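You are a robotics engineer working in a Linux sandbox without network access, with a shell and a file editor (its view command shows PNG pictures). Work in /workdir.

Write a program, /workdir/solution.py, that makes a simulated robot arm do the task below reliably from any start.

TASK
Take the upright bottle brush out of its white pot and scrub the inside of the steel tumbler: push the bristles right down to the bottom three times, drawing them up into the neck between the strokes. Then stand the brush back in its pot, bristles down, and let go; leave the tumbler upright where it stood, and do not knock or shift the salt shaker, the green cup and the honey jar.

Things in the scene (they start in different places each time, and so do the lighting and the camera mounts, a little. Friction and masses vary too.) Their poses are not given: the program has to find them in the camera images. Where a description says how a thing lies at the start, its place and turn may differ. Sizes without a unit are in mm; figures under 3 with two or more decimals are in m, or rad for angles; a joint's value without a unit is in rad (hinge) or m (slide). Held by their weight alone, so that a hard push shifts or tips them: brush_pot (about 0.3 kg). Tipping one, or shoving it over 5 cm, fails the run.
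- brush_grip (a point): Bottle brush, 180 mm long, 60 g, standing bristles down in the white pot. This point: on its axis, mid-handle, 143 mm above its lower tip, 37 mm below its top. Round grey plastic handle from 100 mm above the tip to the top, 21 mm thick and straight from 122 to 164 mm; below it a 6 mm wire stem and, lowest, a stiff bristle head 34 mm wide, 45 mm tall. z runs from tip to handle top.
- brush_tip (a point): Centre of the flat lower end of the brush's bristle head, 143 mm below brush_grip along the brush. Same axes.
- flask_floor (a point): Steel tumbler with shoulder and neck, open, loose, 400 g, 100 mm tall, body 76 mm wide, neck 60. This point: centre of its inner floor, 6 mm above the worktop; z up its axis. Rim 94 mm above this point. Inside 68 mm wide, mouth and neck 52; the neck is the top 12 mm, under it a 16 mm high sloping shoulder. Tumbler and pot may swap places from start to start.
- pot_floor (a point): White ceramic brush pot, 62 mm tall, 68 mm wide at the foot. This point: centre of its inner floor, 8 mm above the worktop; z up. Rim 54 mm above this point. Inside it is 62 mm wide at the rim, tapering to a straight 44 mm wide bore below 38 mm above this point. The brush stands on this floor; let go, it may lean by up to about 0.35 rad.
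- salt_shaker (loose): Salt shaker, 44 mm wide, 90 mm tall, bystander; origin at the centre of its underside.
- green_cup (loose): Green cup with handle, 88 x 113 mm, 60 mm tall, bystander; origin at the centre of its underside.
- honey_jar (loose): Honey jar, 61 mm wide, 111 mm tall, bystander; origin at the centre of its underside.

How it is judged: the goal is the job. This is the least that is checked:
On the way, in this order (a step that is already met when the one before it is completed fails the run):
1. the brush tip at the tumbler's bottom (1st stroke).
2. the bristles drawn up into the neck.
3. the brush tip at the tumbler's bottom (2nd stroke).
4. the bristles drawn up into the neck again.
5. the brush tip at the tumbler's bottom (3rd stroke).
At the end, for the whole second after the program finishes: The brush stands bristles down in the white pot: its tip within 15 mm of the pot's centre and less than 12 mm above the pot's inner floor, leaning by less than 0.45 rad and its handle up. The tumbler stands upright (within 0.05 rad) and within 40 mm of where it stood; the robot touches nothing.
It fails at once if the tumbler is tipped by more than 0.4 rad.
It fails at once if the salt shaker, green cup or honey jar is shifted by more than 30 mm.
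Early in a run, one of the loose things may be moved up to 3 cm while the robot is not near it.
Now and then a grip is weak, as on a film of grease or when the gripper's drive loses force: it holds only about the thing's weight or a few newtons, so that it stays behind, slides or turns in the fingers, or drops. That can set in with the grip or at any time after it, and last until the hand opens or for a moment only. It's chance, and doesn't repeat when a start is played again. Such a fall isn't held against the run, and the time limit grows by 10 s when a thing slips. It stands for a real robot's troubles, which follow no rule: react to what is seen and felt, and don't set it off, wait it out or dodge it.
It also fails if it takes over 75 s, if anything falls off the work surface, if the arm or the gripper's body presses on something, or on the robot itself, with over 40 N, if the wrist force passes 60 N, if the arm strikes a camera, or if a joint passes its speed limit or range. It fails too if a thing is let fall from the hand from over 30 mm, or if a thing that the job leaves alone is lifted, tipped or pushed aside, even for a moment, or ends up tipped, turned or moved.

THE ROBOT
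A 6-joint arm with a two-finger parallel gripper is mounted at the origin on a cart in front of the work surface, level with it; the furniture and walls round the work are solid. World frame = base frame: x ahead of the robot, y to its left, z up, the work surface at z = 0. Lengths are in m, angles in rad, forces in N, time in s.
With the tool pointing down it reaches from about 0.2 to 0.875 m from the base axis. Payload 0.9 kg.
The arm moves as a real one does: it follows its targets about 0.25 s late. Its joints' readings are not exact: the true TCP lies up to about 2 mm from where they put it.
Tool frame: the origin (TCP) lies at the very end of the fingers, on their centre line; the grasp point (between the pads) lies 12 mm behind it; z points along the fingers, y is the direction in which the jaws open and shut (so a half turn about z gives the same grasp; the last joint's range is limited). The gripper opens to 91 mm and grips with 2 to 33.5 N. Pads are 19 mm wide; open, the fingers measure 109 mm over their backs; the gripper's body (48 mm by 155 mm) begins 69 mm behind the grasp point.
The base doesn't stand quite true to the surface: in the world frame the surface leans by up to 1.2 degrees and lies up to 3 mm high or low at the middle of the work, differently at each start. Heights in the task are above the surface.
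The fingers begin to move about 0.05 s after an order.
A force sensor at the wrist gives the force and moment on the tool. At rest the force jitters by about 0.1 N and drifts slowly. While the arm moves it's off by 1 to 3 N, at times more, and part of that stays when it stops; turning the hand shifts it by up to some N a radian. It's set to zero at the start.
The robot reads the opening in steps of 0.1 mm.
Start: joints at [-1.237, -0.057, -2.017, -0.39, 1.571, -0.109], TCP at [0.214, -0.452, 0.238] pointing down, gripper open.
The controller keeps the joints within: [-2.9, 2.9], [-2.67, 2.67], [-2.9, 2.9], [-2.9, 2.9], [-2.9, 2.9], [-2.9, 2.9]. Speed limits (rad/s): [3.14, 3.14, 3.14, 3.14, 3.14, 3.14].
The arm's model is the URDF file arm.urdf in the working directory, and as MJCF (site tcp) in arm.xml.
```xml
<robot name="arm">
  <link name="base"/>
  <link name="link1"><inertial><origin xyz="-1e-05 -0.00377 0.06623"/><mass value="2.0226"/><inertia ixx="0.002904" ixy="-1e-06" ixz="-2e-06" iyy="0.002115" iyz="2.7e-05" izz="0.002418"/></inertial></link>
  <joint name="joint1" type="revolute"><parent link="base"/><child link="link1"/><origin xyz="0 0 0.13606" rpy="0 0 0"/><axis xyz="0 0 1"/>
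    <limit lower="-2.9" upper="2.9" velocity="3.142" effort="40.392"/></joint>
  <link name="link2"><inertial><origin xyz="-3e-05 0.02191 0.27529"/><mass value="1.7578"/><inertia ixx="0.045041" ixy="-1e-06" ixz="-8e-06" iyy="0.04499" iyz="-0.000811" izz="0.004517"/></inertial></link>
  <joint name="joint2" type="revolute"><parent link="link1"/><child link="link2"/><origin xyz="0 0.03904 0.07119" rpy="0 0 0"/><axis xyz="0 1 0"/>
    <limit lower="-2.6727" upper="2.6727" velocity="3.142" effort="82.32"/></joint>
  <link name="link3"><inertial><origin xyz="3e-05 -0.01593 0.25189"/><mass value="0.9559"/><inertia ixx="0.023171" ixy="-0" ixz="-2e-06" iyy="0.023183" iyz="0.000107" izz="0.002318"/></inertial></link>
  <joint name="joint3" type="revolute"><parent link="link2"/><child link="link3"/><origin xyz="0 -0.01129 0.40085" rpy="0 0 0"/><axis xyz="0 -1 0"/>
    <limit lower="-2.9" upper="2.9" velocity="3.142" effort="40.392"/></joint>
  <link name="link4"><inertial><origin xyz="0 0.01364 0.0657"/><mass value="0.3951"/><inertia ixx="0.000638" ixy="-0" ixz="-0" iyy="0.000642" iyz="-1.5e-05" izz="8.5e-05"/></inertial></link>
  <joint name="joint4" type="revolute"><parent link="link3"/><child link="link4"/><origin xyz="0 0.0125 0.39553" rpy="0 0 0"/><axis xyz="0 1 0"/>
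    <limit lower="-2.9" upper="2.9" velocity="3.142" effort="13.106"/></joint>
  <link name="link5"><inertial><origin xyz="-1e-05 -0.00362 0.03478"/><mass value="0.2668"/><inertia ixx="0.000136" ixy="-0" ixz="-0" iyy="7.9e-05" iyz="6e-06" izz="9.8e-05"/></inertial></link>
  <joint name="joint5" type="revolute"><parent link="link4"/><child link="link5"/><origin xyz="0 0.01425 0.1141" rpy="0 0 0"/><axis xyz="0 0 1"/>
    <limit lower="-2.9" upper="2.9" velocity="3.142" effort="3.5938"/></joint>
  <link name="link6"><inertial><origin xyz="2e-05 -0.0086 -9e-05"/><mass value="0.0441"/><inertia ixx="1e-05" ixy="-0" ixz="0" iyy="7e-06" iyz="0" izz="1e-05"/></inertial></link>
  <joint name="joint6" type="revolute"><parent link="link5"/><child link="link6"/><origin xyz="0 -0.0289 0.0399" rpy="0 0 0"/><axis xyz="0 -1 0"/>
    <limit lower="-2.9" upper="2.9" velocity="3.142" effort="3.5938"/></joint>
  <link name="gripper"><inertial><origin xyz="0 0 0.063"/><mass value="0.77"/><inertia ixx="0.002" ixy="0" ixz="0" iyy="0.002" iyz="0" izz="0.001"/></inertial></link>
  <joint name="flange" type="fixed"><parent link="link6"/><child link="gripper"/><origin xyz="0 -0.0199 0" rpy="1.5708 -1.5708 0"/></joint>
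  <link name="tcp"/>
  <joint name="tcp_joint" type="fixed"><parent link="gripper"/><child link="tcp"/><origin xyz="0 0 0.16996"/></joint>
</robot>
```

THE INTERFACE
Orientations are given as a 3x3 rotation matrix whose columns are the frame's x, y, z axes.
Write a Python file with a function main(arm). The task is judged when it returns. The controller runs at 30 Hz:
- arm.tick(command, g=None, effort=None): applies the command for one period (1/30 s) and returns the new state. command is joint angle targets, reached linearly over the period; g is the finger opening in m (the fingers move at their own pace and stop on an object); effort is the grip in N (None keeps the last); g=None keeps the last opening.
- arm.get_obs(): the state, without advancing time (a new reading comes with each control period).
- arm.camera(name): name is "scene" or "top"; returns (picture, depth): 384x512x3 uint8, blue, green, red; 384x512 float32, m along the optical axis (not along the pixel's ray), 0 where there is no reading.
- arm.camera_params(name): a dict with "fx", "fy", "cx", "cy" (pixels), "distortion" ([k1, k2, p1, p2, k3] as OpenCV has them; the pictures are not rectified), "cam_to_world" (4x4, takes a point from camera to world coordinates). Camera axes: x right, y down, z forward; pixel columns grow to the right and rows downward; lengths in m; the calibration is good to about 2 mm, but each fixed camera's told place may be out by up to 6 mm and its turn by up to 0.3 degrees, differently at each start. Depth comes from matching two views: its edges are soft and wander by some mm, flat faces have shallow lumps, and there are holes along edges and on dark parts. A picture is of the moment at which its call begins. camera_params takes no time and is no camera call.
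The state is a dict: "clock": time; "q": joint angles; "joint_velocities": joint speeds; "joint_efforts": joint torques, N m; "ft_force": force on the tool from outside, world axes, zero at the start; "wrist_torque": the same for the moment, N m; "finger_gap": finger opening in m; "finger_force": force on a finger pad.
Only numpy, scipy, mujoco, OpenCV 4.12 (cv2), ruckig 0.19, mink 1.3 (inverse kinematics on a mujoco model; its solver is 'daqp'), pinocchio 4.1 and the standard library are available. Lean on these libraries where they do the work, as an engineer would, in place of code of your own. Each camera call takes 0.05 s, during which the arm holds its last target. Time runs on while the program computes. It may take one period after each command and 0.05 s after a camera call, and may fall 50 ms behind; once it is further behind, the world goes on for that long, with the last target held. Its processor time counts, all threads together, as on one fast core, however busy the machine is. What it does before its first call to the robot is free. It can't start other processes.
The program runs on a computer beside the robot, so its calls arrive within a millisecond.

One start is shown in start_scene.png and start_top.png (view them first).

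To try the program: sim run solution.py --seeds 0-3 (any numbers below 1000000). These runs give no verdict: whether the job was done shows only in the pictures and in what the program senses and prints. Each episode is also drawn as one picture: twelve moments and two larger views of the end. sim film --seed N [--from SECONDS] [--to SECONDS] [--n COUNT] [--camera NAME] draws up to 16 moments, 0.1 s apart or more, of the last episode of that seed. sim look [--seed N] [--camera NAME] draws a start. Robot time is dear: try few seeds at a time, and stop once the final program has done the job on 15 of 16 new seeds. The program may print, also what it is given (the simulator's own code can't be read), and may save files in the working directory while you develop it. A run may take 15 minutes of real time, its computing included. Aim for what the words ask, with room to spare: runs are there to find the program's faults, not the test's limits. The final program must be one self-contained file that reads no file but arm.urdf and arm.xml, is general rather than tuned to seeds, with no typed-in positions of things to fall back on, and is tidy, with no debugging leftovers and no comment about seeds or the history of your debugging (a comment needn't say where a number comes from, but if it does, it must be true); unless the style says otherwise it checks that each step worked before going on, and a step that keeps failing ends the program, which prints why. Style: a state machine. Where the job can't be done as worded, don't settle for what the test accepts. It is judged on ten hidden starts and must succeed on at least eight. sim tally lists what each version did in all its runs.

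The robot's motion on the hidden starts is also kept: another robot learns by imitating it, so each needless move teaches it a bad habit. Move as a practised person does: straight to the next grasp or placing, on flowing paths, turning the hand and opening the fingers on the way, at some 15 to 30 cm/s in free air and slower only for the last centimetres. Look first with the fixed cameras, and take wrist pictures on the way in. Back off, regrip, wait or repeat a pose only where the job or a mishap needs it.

```bash
cd /workdir; ls -la; cat arm.xml; sim --help
```

View /workdir/start_scene.png

View /workdir/start_top.png

```text
total 568
drwxr-xr-x  3 agent agent   4096 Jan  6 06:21 .
drwxr-xr-x 23 root  root    4096 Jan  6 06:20 ..
-rw-r--r--  1 agent agent   3027 Jan  1  1970 arm.urdf
-rw-r--r--  1 agent agent   2070 Jan  1  1970 arm.xml
drwxr-xr-x  2 agent agent   4096 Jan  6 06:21 pics
-rw-r--r--  1 agent agent 269038 Jan  1  1970 start_scene.png
-rw-r--r--  1 agent agent 288004 Jan  1  1970 start_top.png
<mujoco model="arm">
  <compiler angle="radian" eulerseq="XYZ"/>
  <worldbody>
    <body name="link1" pos="0 0 0.13606" euler="0 0 0">
      <joint name="joint1" axis="0 0 1" range="-2.9 2.9" armature="0.183"/>
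      <inertial pos="-1e-05 -0.00377 0.06623" mass="2.0226" fullinertia="0.002904 0.002115 0.002418 -1e-06 -2e-06 2.7e-05"/>
      <body name="link2" pos="0 0.03904 0.07119" euler="0 0 0">
        <joint name="joint2" axis="0 1 0" range="-2.6727 2.6727" armature="0.322"/>
        <inertial pos="-3e-05 0.02191 0.27529" mass="1.7578" fullinertia="0.045041 0.04499 0.004517 -1e-06 -8e-06 -0.000811"/>
        <body name="link3" pos="0 -0.01129 0.40085" euler="0 0 0">
          <joint name="joint3" axis="0 -1 0" range="-2.9 2.9" armature="0.103"/>
          <inertial pos="3e-05 -0.01593 0.25189" mass="0.9559" fullinertia="0.023171 0.023183 0.002318 -0 -2e-06 0.000107"/>
          <body name="link4" pos="0 0.0125 0.39553" euler="0 0 0">
            <joint name="joint4" axis="0 1 0" range="-2.9 2.9" armature="0.0243"/>
            <inertial pos="0 0.01364 0.0657" mass="0.3951" fullinertia="0.000638 0.000642 8.5e-05 -0 -0 -1.5e-05"/>
            <body name="link5" pos="0 0.01425 0.1141" euler="0 0 0">
              <joint name="joint5" axis="0 0 1" range="-2.9 2.9" armature="0.00705"/>
              <inertial pos="-1e-05 -0.00362 0.03478" mass="0.2668" fullinertia="0.000136 7.9e-05 9.8e-05 -0 -0 6e-06"/>
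              <body name="link6" pos="0 -0.0289 0.0399" euler="0 0 0">
                <joint name="joint6" axis="0 -1 0" range="-2.9 2.9" armature="0.00328"/>
                <inertial pos="2e-05 -0.0086 -9e-05" mass="0.0441" fullinertia="1e-05 7e-06 1e-05 -0 0 0"/>
                <body name="gripper" pos="0 -0.0199 0" euler="1.5708 -1.5708 0">
                  <inertial pos="0 0 0.063" mass="0.77" diaginertia="0.002 0.002 0.001"/>
                  <site name="tcp" pos="0 0 0.16996"/>
                </body>
              </body>
            </body>
          </body>
        </body>
      </body>
    </body>
  </worldbody>
</mujoco>usage: sim [-h] {run,look,film,tally} ...

positional arguments:
  {run,look,film,tally}

options:
  -h, --help            show this help message and exit
```

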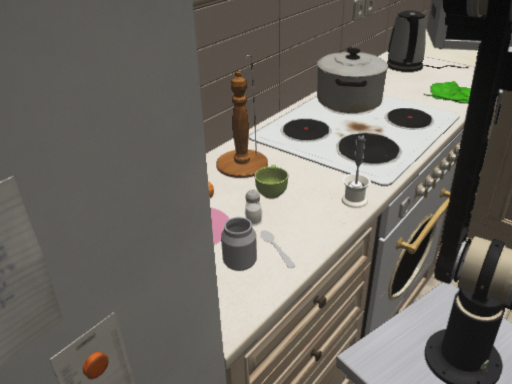

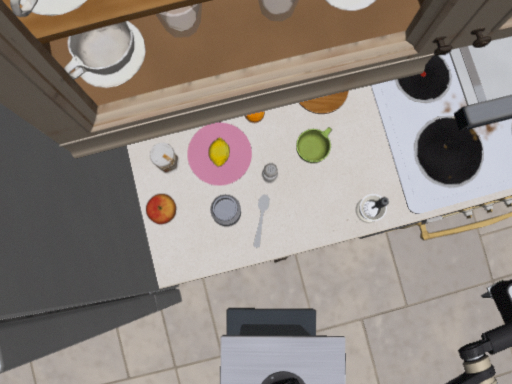

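```bash
cd /workdir; for c in run look film tally; do sim $c --help; done; ls pics; nproc; for s in 1 2 3 4; do sim look --seed $s; done; ls pics
```

```text
usage: sim run [-h] [--seeds SEEDS] [--film] program

positional arguments:
  program

options:
  -h, --help     show this help message and exit
  --seeds SEEDS
  --film
usage: sim look [-h] [--seed SEED] [--camera CAMERA]

options:
  -h, --help       show this help message and exit
  --seed SEED
  --camera CAMERA
usage: sim film [-h] [--seed SEED] [--from START] [--to STOP] [--n N]
                [--camera CAMERA]

options:
  -h, --help       show this help message and exit
  --seed SEED
  --from START
  --to STOP
  --n N
  --camera CAMERA
usage: sim tally [-h] [program]

positional arguments:
  program

options:
  -h, --help  show this help message and exit
4
picture: /workdir/pics/look_1.png
picture: /workdir/pics/look_2.png
picture: /workdir/pics/look_3.png
picture: /workdir/pics/look_4.png
look_1.png
look_2.png
look_3.png
look_4.png
```

View /workdir/pics/look_1.png

View /workdir/pics/look_2.png

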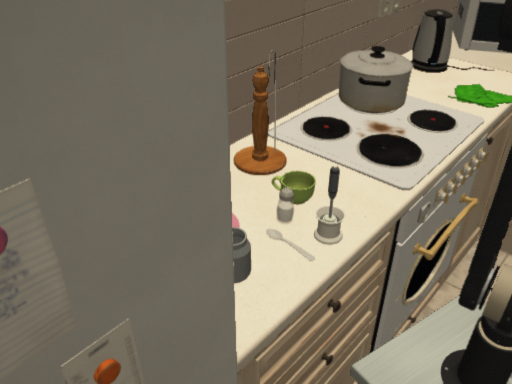

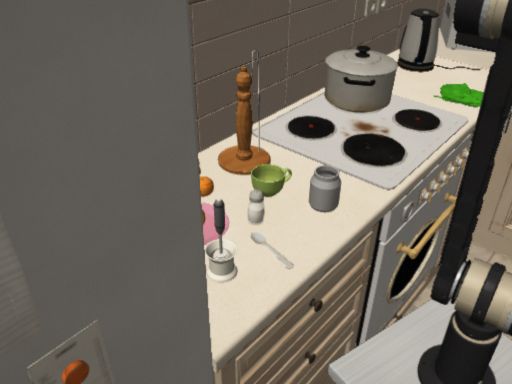

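```bash
cd /workdir; mkdir -p data; cat > cap.py <<'E'
import numpy as np, pickle, os, time
def main(arm):
    out={'obs':arm.get_obs()}
    for n in ('top','scene'):
        out[n]=[arm.camera(n) for _ in range(3)]
        out[n+'_p']=arm.camera_params(n)
    k=len(os.listdir('data'))
    pickle.dump(out,open('data/c_%d_%d.pkl'%(time.time_ns()//1000000,os.getpid()),'wb'))
    print(out['obs'],out['top_p'],out['scene_p'])
E
sim run cap.py --seeds 0-0; ls data pics
```

```text
seed 0: ran (1.6 s)
  peaks (forces smoothed over 0.04 s; joint_speed as a share of its limit): {'wrist_N': 0.12, 'joint_speed': 0.0}
  printed:
    {'clock': 0.0, 'q': array([-1.23590542, -0.05490221, -2.01997411, -0.38684855,  1.57376662,
           -0.10937458]), 'joint_velocities': array([ 0.0016678 , -0.00100338, -0.00302189, -0.00125045, -0.00252899,
           -0.00027509]), 'joint_efforts': array([-4.19797441e-02, -8.30379239e+00,  9.41096367e+00, -1.97160610e+00,
           -2.48436016e-02,  1.59203643e-03]), 'ft_force': array([0., 0., 0.]), 'wrist_torque': array([-8.13700870e-05, -1.14490312e-03,  6.92563804e-04]), 'finger_force': 0.0, 'finger_gap': 0.09116} {'fx': 553.5154239263767, 'fy': 553.5154239263767, 'cx': 251.5615127655311, 'cy': 183.05758048999186, 'distortion': array([-0.15783133,  0.        ,  0.        ,  0.        ,  0.        ]), 'cam_to_world': array([[ 2.58988859e-03, -9.83917321e-01,  1.78605707e-01,
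             3.09882107e-01],
           [-9.99958278e-01, -9.83577187e-04,  9.08157935e-03,
             8.14759585e-02],
           [-8.75985072e-03, -1.78621775e-01, -9.83878817e-01,
             1.40828923e+00],
           [ 0.00000000e+00,  0.00000000e+00,  0.00000000e+00,
             1.00000000e+00]])} {'fx': 497.33593962795857, 'fy': 497.33593962795857, 'cx': 253.57552022146257, 'cy': 193.9254511284235, 'distortion': array([-0.05915136,  0.        ,  0.        ,  0.        ,  0.        ]), 'cam_to_world': array([[-0.58966526, -0.4473327 ,  0.6724495 , -0.22147215],
           [-0.80700897,  0.35944782, -0.46854432,  0.57236681],
           [-0.03211531, -0.81895709, -0.57295539,  0.7349495 ],
           [ 0.        ,  0.        ,  0.        ,  1.        ]])}
1 run
data:
c_1799216544622_983.pkl

pics:
look_1.png
look_2.png
look_3.png
look_4.png
```

```bash
cd /workdir; sed -i '$d' cap.py; sim run cap.py --seeds 1-11 | grep -c ran; ls data; cat > viz.py <<'E'
import numpy as np, pickle, glob, cv2
fs=sorted(glob.glob('data/c_*'))
def cloud(d,p):
    K=np.array([[p['fx'],0,p['cx']],[0,p['fy'],p['cy']],[0,0,1]])
    u,v=np.meshgrid(np.arange(512.),np.arange(384.))
    r=cv2.undistortPoints(np.stack([u,v],-1).reshape(-1,1,2),K,p['distortion']).reshape(384,512,2)
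    P=np.concatenate([r,np.ones((384,512,1))],-1)*d[...,None]
    T=p['cam_to_world'];return P@T[:3,:3].T+T[:3,3]
if __name__=='__main__':
    ims=[];ims2=[]
    for f in fs:
        o=pickle.load(open(f,'rb'))
        ims.append(o['top'][0][0][60:300,90:450]);ims2.append(o['scene'][0][0][80:320,130:490])
    for n,im in(('t',ims),('s',ims2)):
        cv2.imwrite(n+'.png',np.vstack([np.hstack(im[i:i+4]) for i in range(0,12,4)]))
    o=pickle.load(open(fs[0],'rb'))
    rows=[]
    for n,sl in (('top',np.s_[100:280,130:430]),('scene',np.s_[110:290,150:450])):
        im,d=o[n][0];P=cloud(d,o[n+'_p'])
        h=cv2.applyColorMap(np.clip((P[...,2]+.02)/.22*255,0,255).astype(np.uint8),cv2.COLORMAP_TURBO);h[d==0]=0
        rows.append(np.hstack([cv2.resize(x[sl],None,fx=3,fy=3,interpolation=0) for x in(im,h)]))
        print(np.nanstd((o[n][0][1]-o[n][1][1])[sl][(d[sl]>0)&(o[n][1][1][sl]>0)]))
    cv2.imwrite('d.png',np.vstack(rows))
E
python3 viz.py
```

View /workdir/t.png

View /workdir/s.png

View /workdir/d.png

```text
11
c_1799216544622_983.pkl
c_1799216574532_1017.pkl
c_1799216575507_1019.pkl
c_1799216575921_1016.pkl
c_1799216576707_1015.pkl
c_1799216589976_1052.pkl
c_1799216590081_1047.pkl
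c_1799216590974_1050.pkl
c_1799216596086_1056.pkl
c_1799216603507_1082.pkl
c_1799216606217_1079.pkl
c_1799216607216_1085.pkl
0.0069585615
0.0076719876
```

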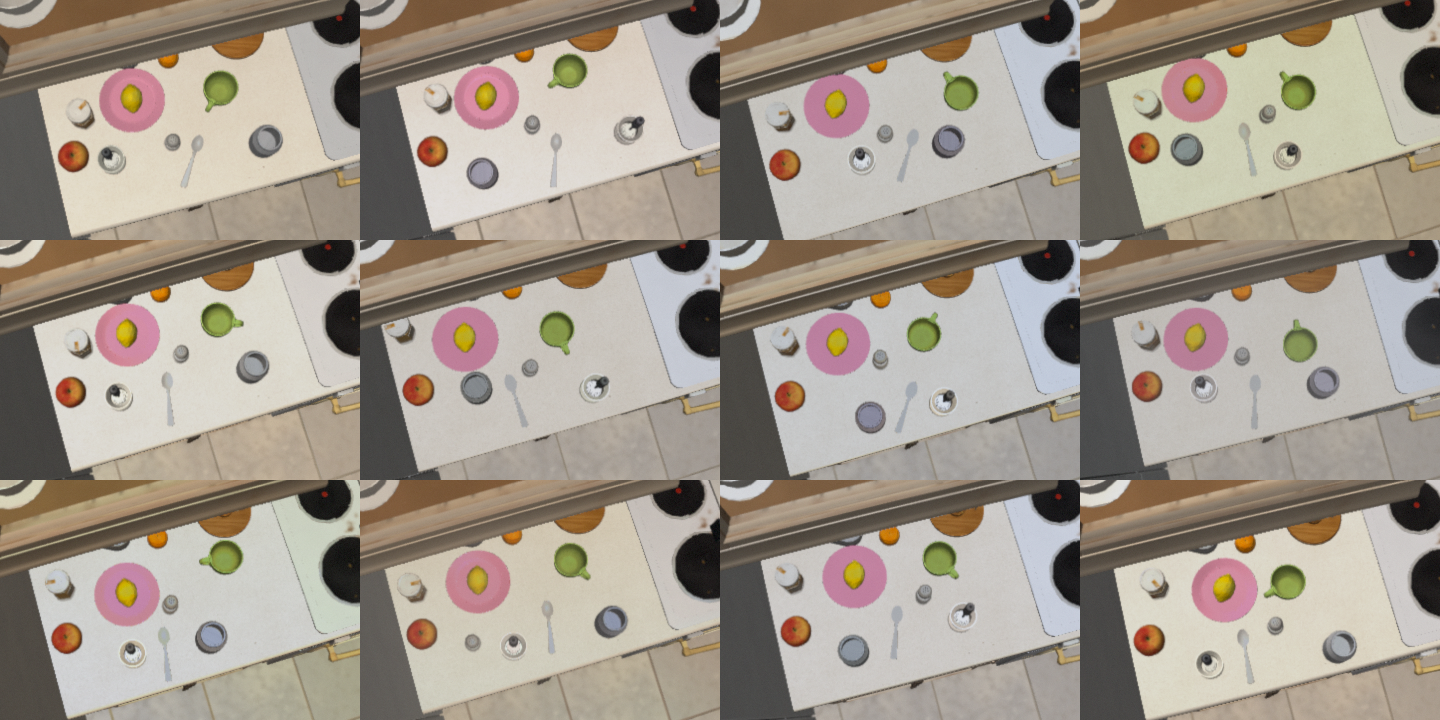

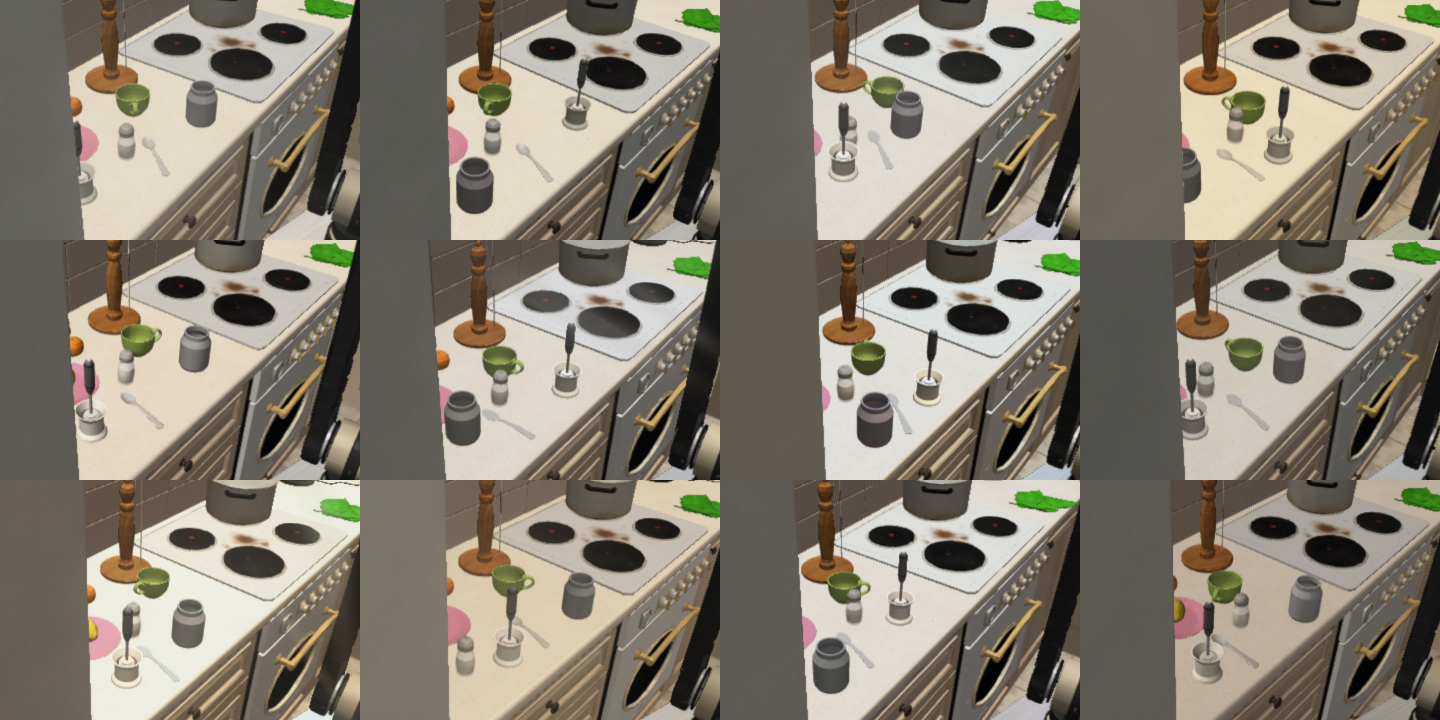

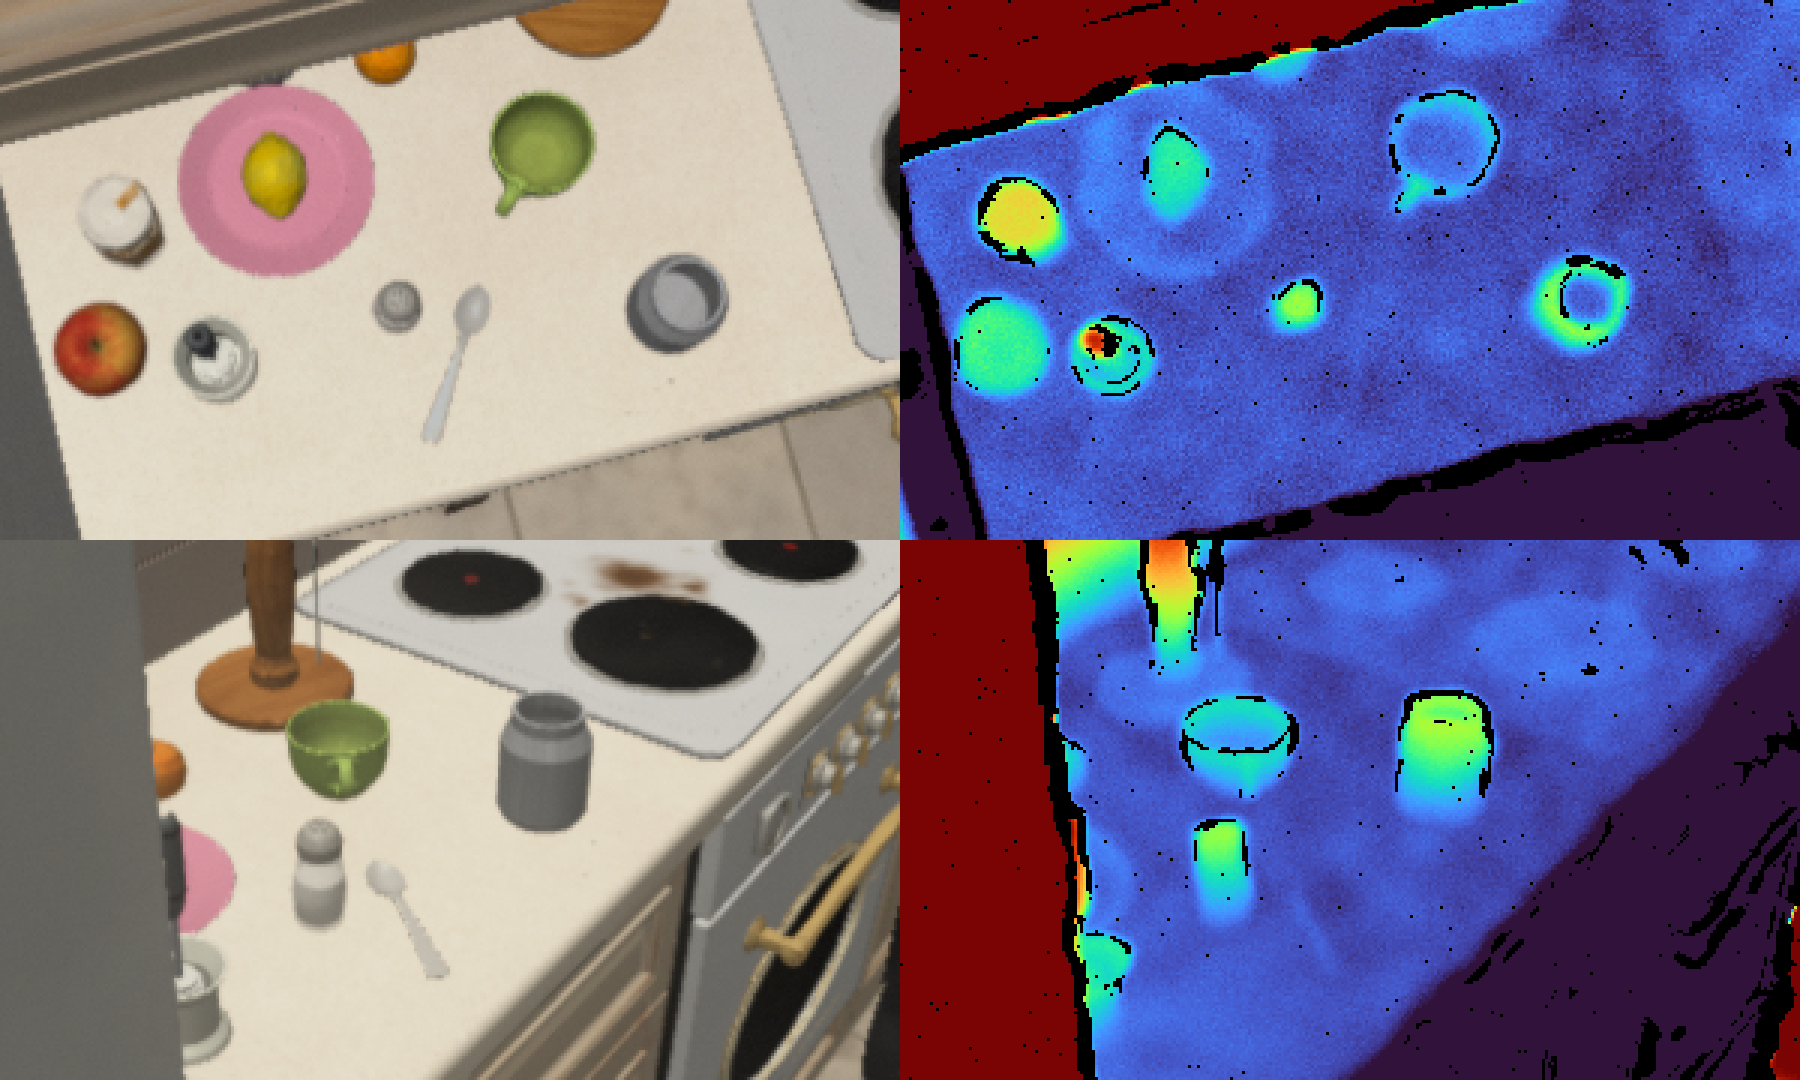

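```bash
cd /workdir; cat > v2.py <<'E'
from viz import *
rows=[]
for f in fs[:2]:
    o=pickle.load(open(f,'rb'))
    Ps=[];Cs=[]
    for n in('top','scene'):
        im,d=o[n][0];P=cloud(d,o[n+'_p']);Ps.append(P[d>0]);Cs.append(im[d>0])
    P=np.vstack(Ps);C=np.vstack(Cs)
    a=np.zeros((700,700,3),np.uint8);b=a.copy()
    k=np.argsort(P[:,2]);P=P[k];C=C[k]
    H=cv2.applyColorMap(np.clip((P[:,2]+.1)/1.1*255,0,255).astype(np.uint8)[:,None],cv2.COLORMAP_TURBO)[:,0]
    u=(350-P[:,1]*500).astype(int);v=(600-P[:,0]*500).astype(int);m=(u>=0)&(u<700)&(v>=0)&(v<700);a[v[m],u[m]]=H[m]
    u=(100+P[:,0]*500).astype(int);v=(600-P[:,2]*500).astype(int);m=(u>=0)&(u<700)&(v>=0)&(v<700)&(abs(P[:,1])<.3);b[v[m],u[m]]=C[m]//2+100
    for i in range(0,700,50):
        for im in(a,b): im[i,::4]=255;im[::4,i]=255
    rows.append(np.hstack([a,b]))
cv2.imwrite('d.png',np.vstack(rows))
for f in fs:
    o=pickle.load(open(f,'rb'));print(o['top_p']['cam_to_world'][:3,3].round(3),o['scene_p']['cam_to_world'][:3,3].round(3),[round(o['top_p'][k],1) for k in('fx','cx','cy')],o['top_p']['distortion'][0],o['obs']['q'].round(3))
E
python3 v2.py
```

View /workdir/d.png

```text
[0.31  0.081 1.408] [-0.221  0.572  0.735] [553.5, 251.6, 183.1] -0.15783133419795378 [-1.236 -0.055 -2.02  -0.387  1.574 -0.109]
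[0.282 0.07  1.418] [-0.231  0.588  0.725] [553.5, 251.6, 183.1] -0.15783133419795378 [-1.236 -0.055 -2.02  -0.387  1.574 -0.109]
[0.328 0.091 1.403] [-0.202  0.606  0.76 ] [553.5, 251.6, 183.1] -0.15783133419795378 [-1.239 -0.055 -2.02  -0.387  1.568 -0.109]
[0.332 0.088 1.404] [-0.193  0.6    0.741] [553.5, 251.6, 183.1] -0.15783133419795378 [-1.239 -0.055 -2.02  -0.387  1.568 -0.109]
[0.29  0.059 1.428] [-0.229  0.57   0.739] [553.5, 251.6, 183.1] -0.15783133419795378 [-1.236 -0.055 -2.02  -0.387  1.574 -0.109]
[0.297 0.074 1.396] [-0.242  0.575  0.727] [553.5, 251.6, 183.1] -0.15783133419795378 [-1.236 -0.055 -2.02  -0.387  1.574 -0.109]
[0.285 0.061 1.428] [-0.216  0.596  0.737] [553.5, 251.6, 183.1] -0.15783133419795378 [-1.236 -0.057 -2.02  -0.387  1.574 -0.109]
[0.313 0.062 1.432] [-0.193  0.606  0.767] [553.5, 251.6, 183.1] -0.15783133419795378 [-1.239 -0.055 -2.02  -0.387  1.568 -0.109]
[0.295 0.094 1.421] [-0.232  0.599  0.752] [553.5, 251.6, 183.1] -0.15783133419795378 [-1.239 -0.057 -2.02  -0.387  1.569 -0.109]
[0.318 0.07  1.436] [-0.225  0.596  0.741] [553.5, 251.6, 183.1] -0.15783133419795378 [-1.239 -0.055 -2.02  -0.387  1.568 -0.109]
[0.3   0.091 1.43 ] [-0.215  0.618  0.732] [553.5, 251.6, 183.1] -0.15783133419795378 [-1.239 -0.055 -2.02  -0.387  1.568 -0.109]
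[0.276 0.093 1.394] [-0.24   0.609  0.735] [553.5, 251.6, 183.1] -0.15783133419795378 [-1.236 -0.057 -2.02  -0.387  1.574 -0.109]
```

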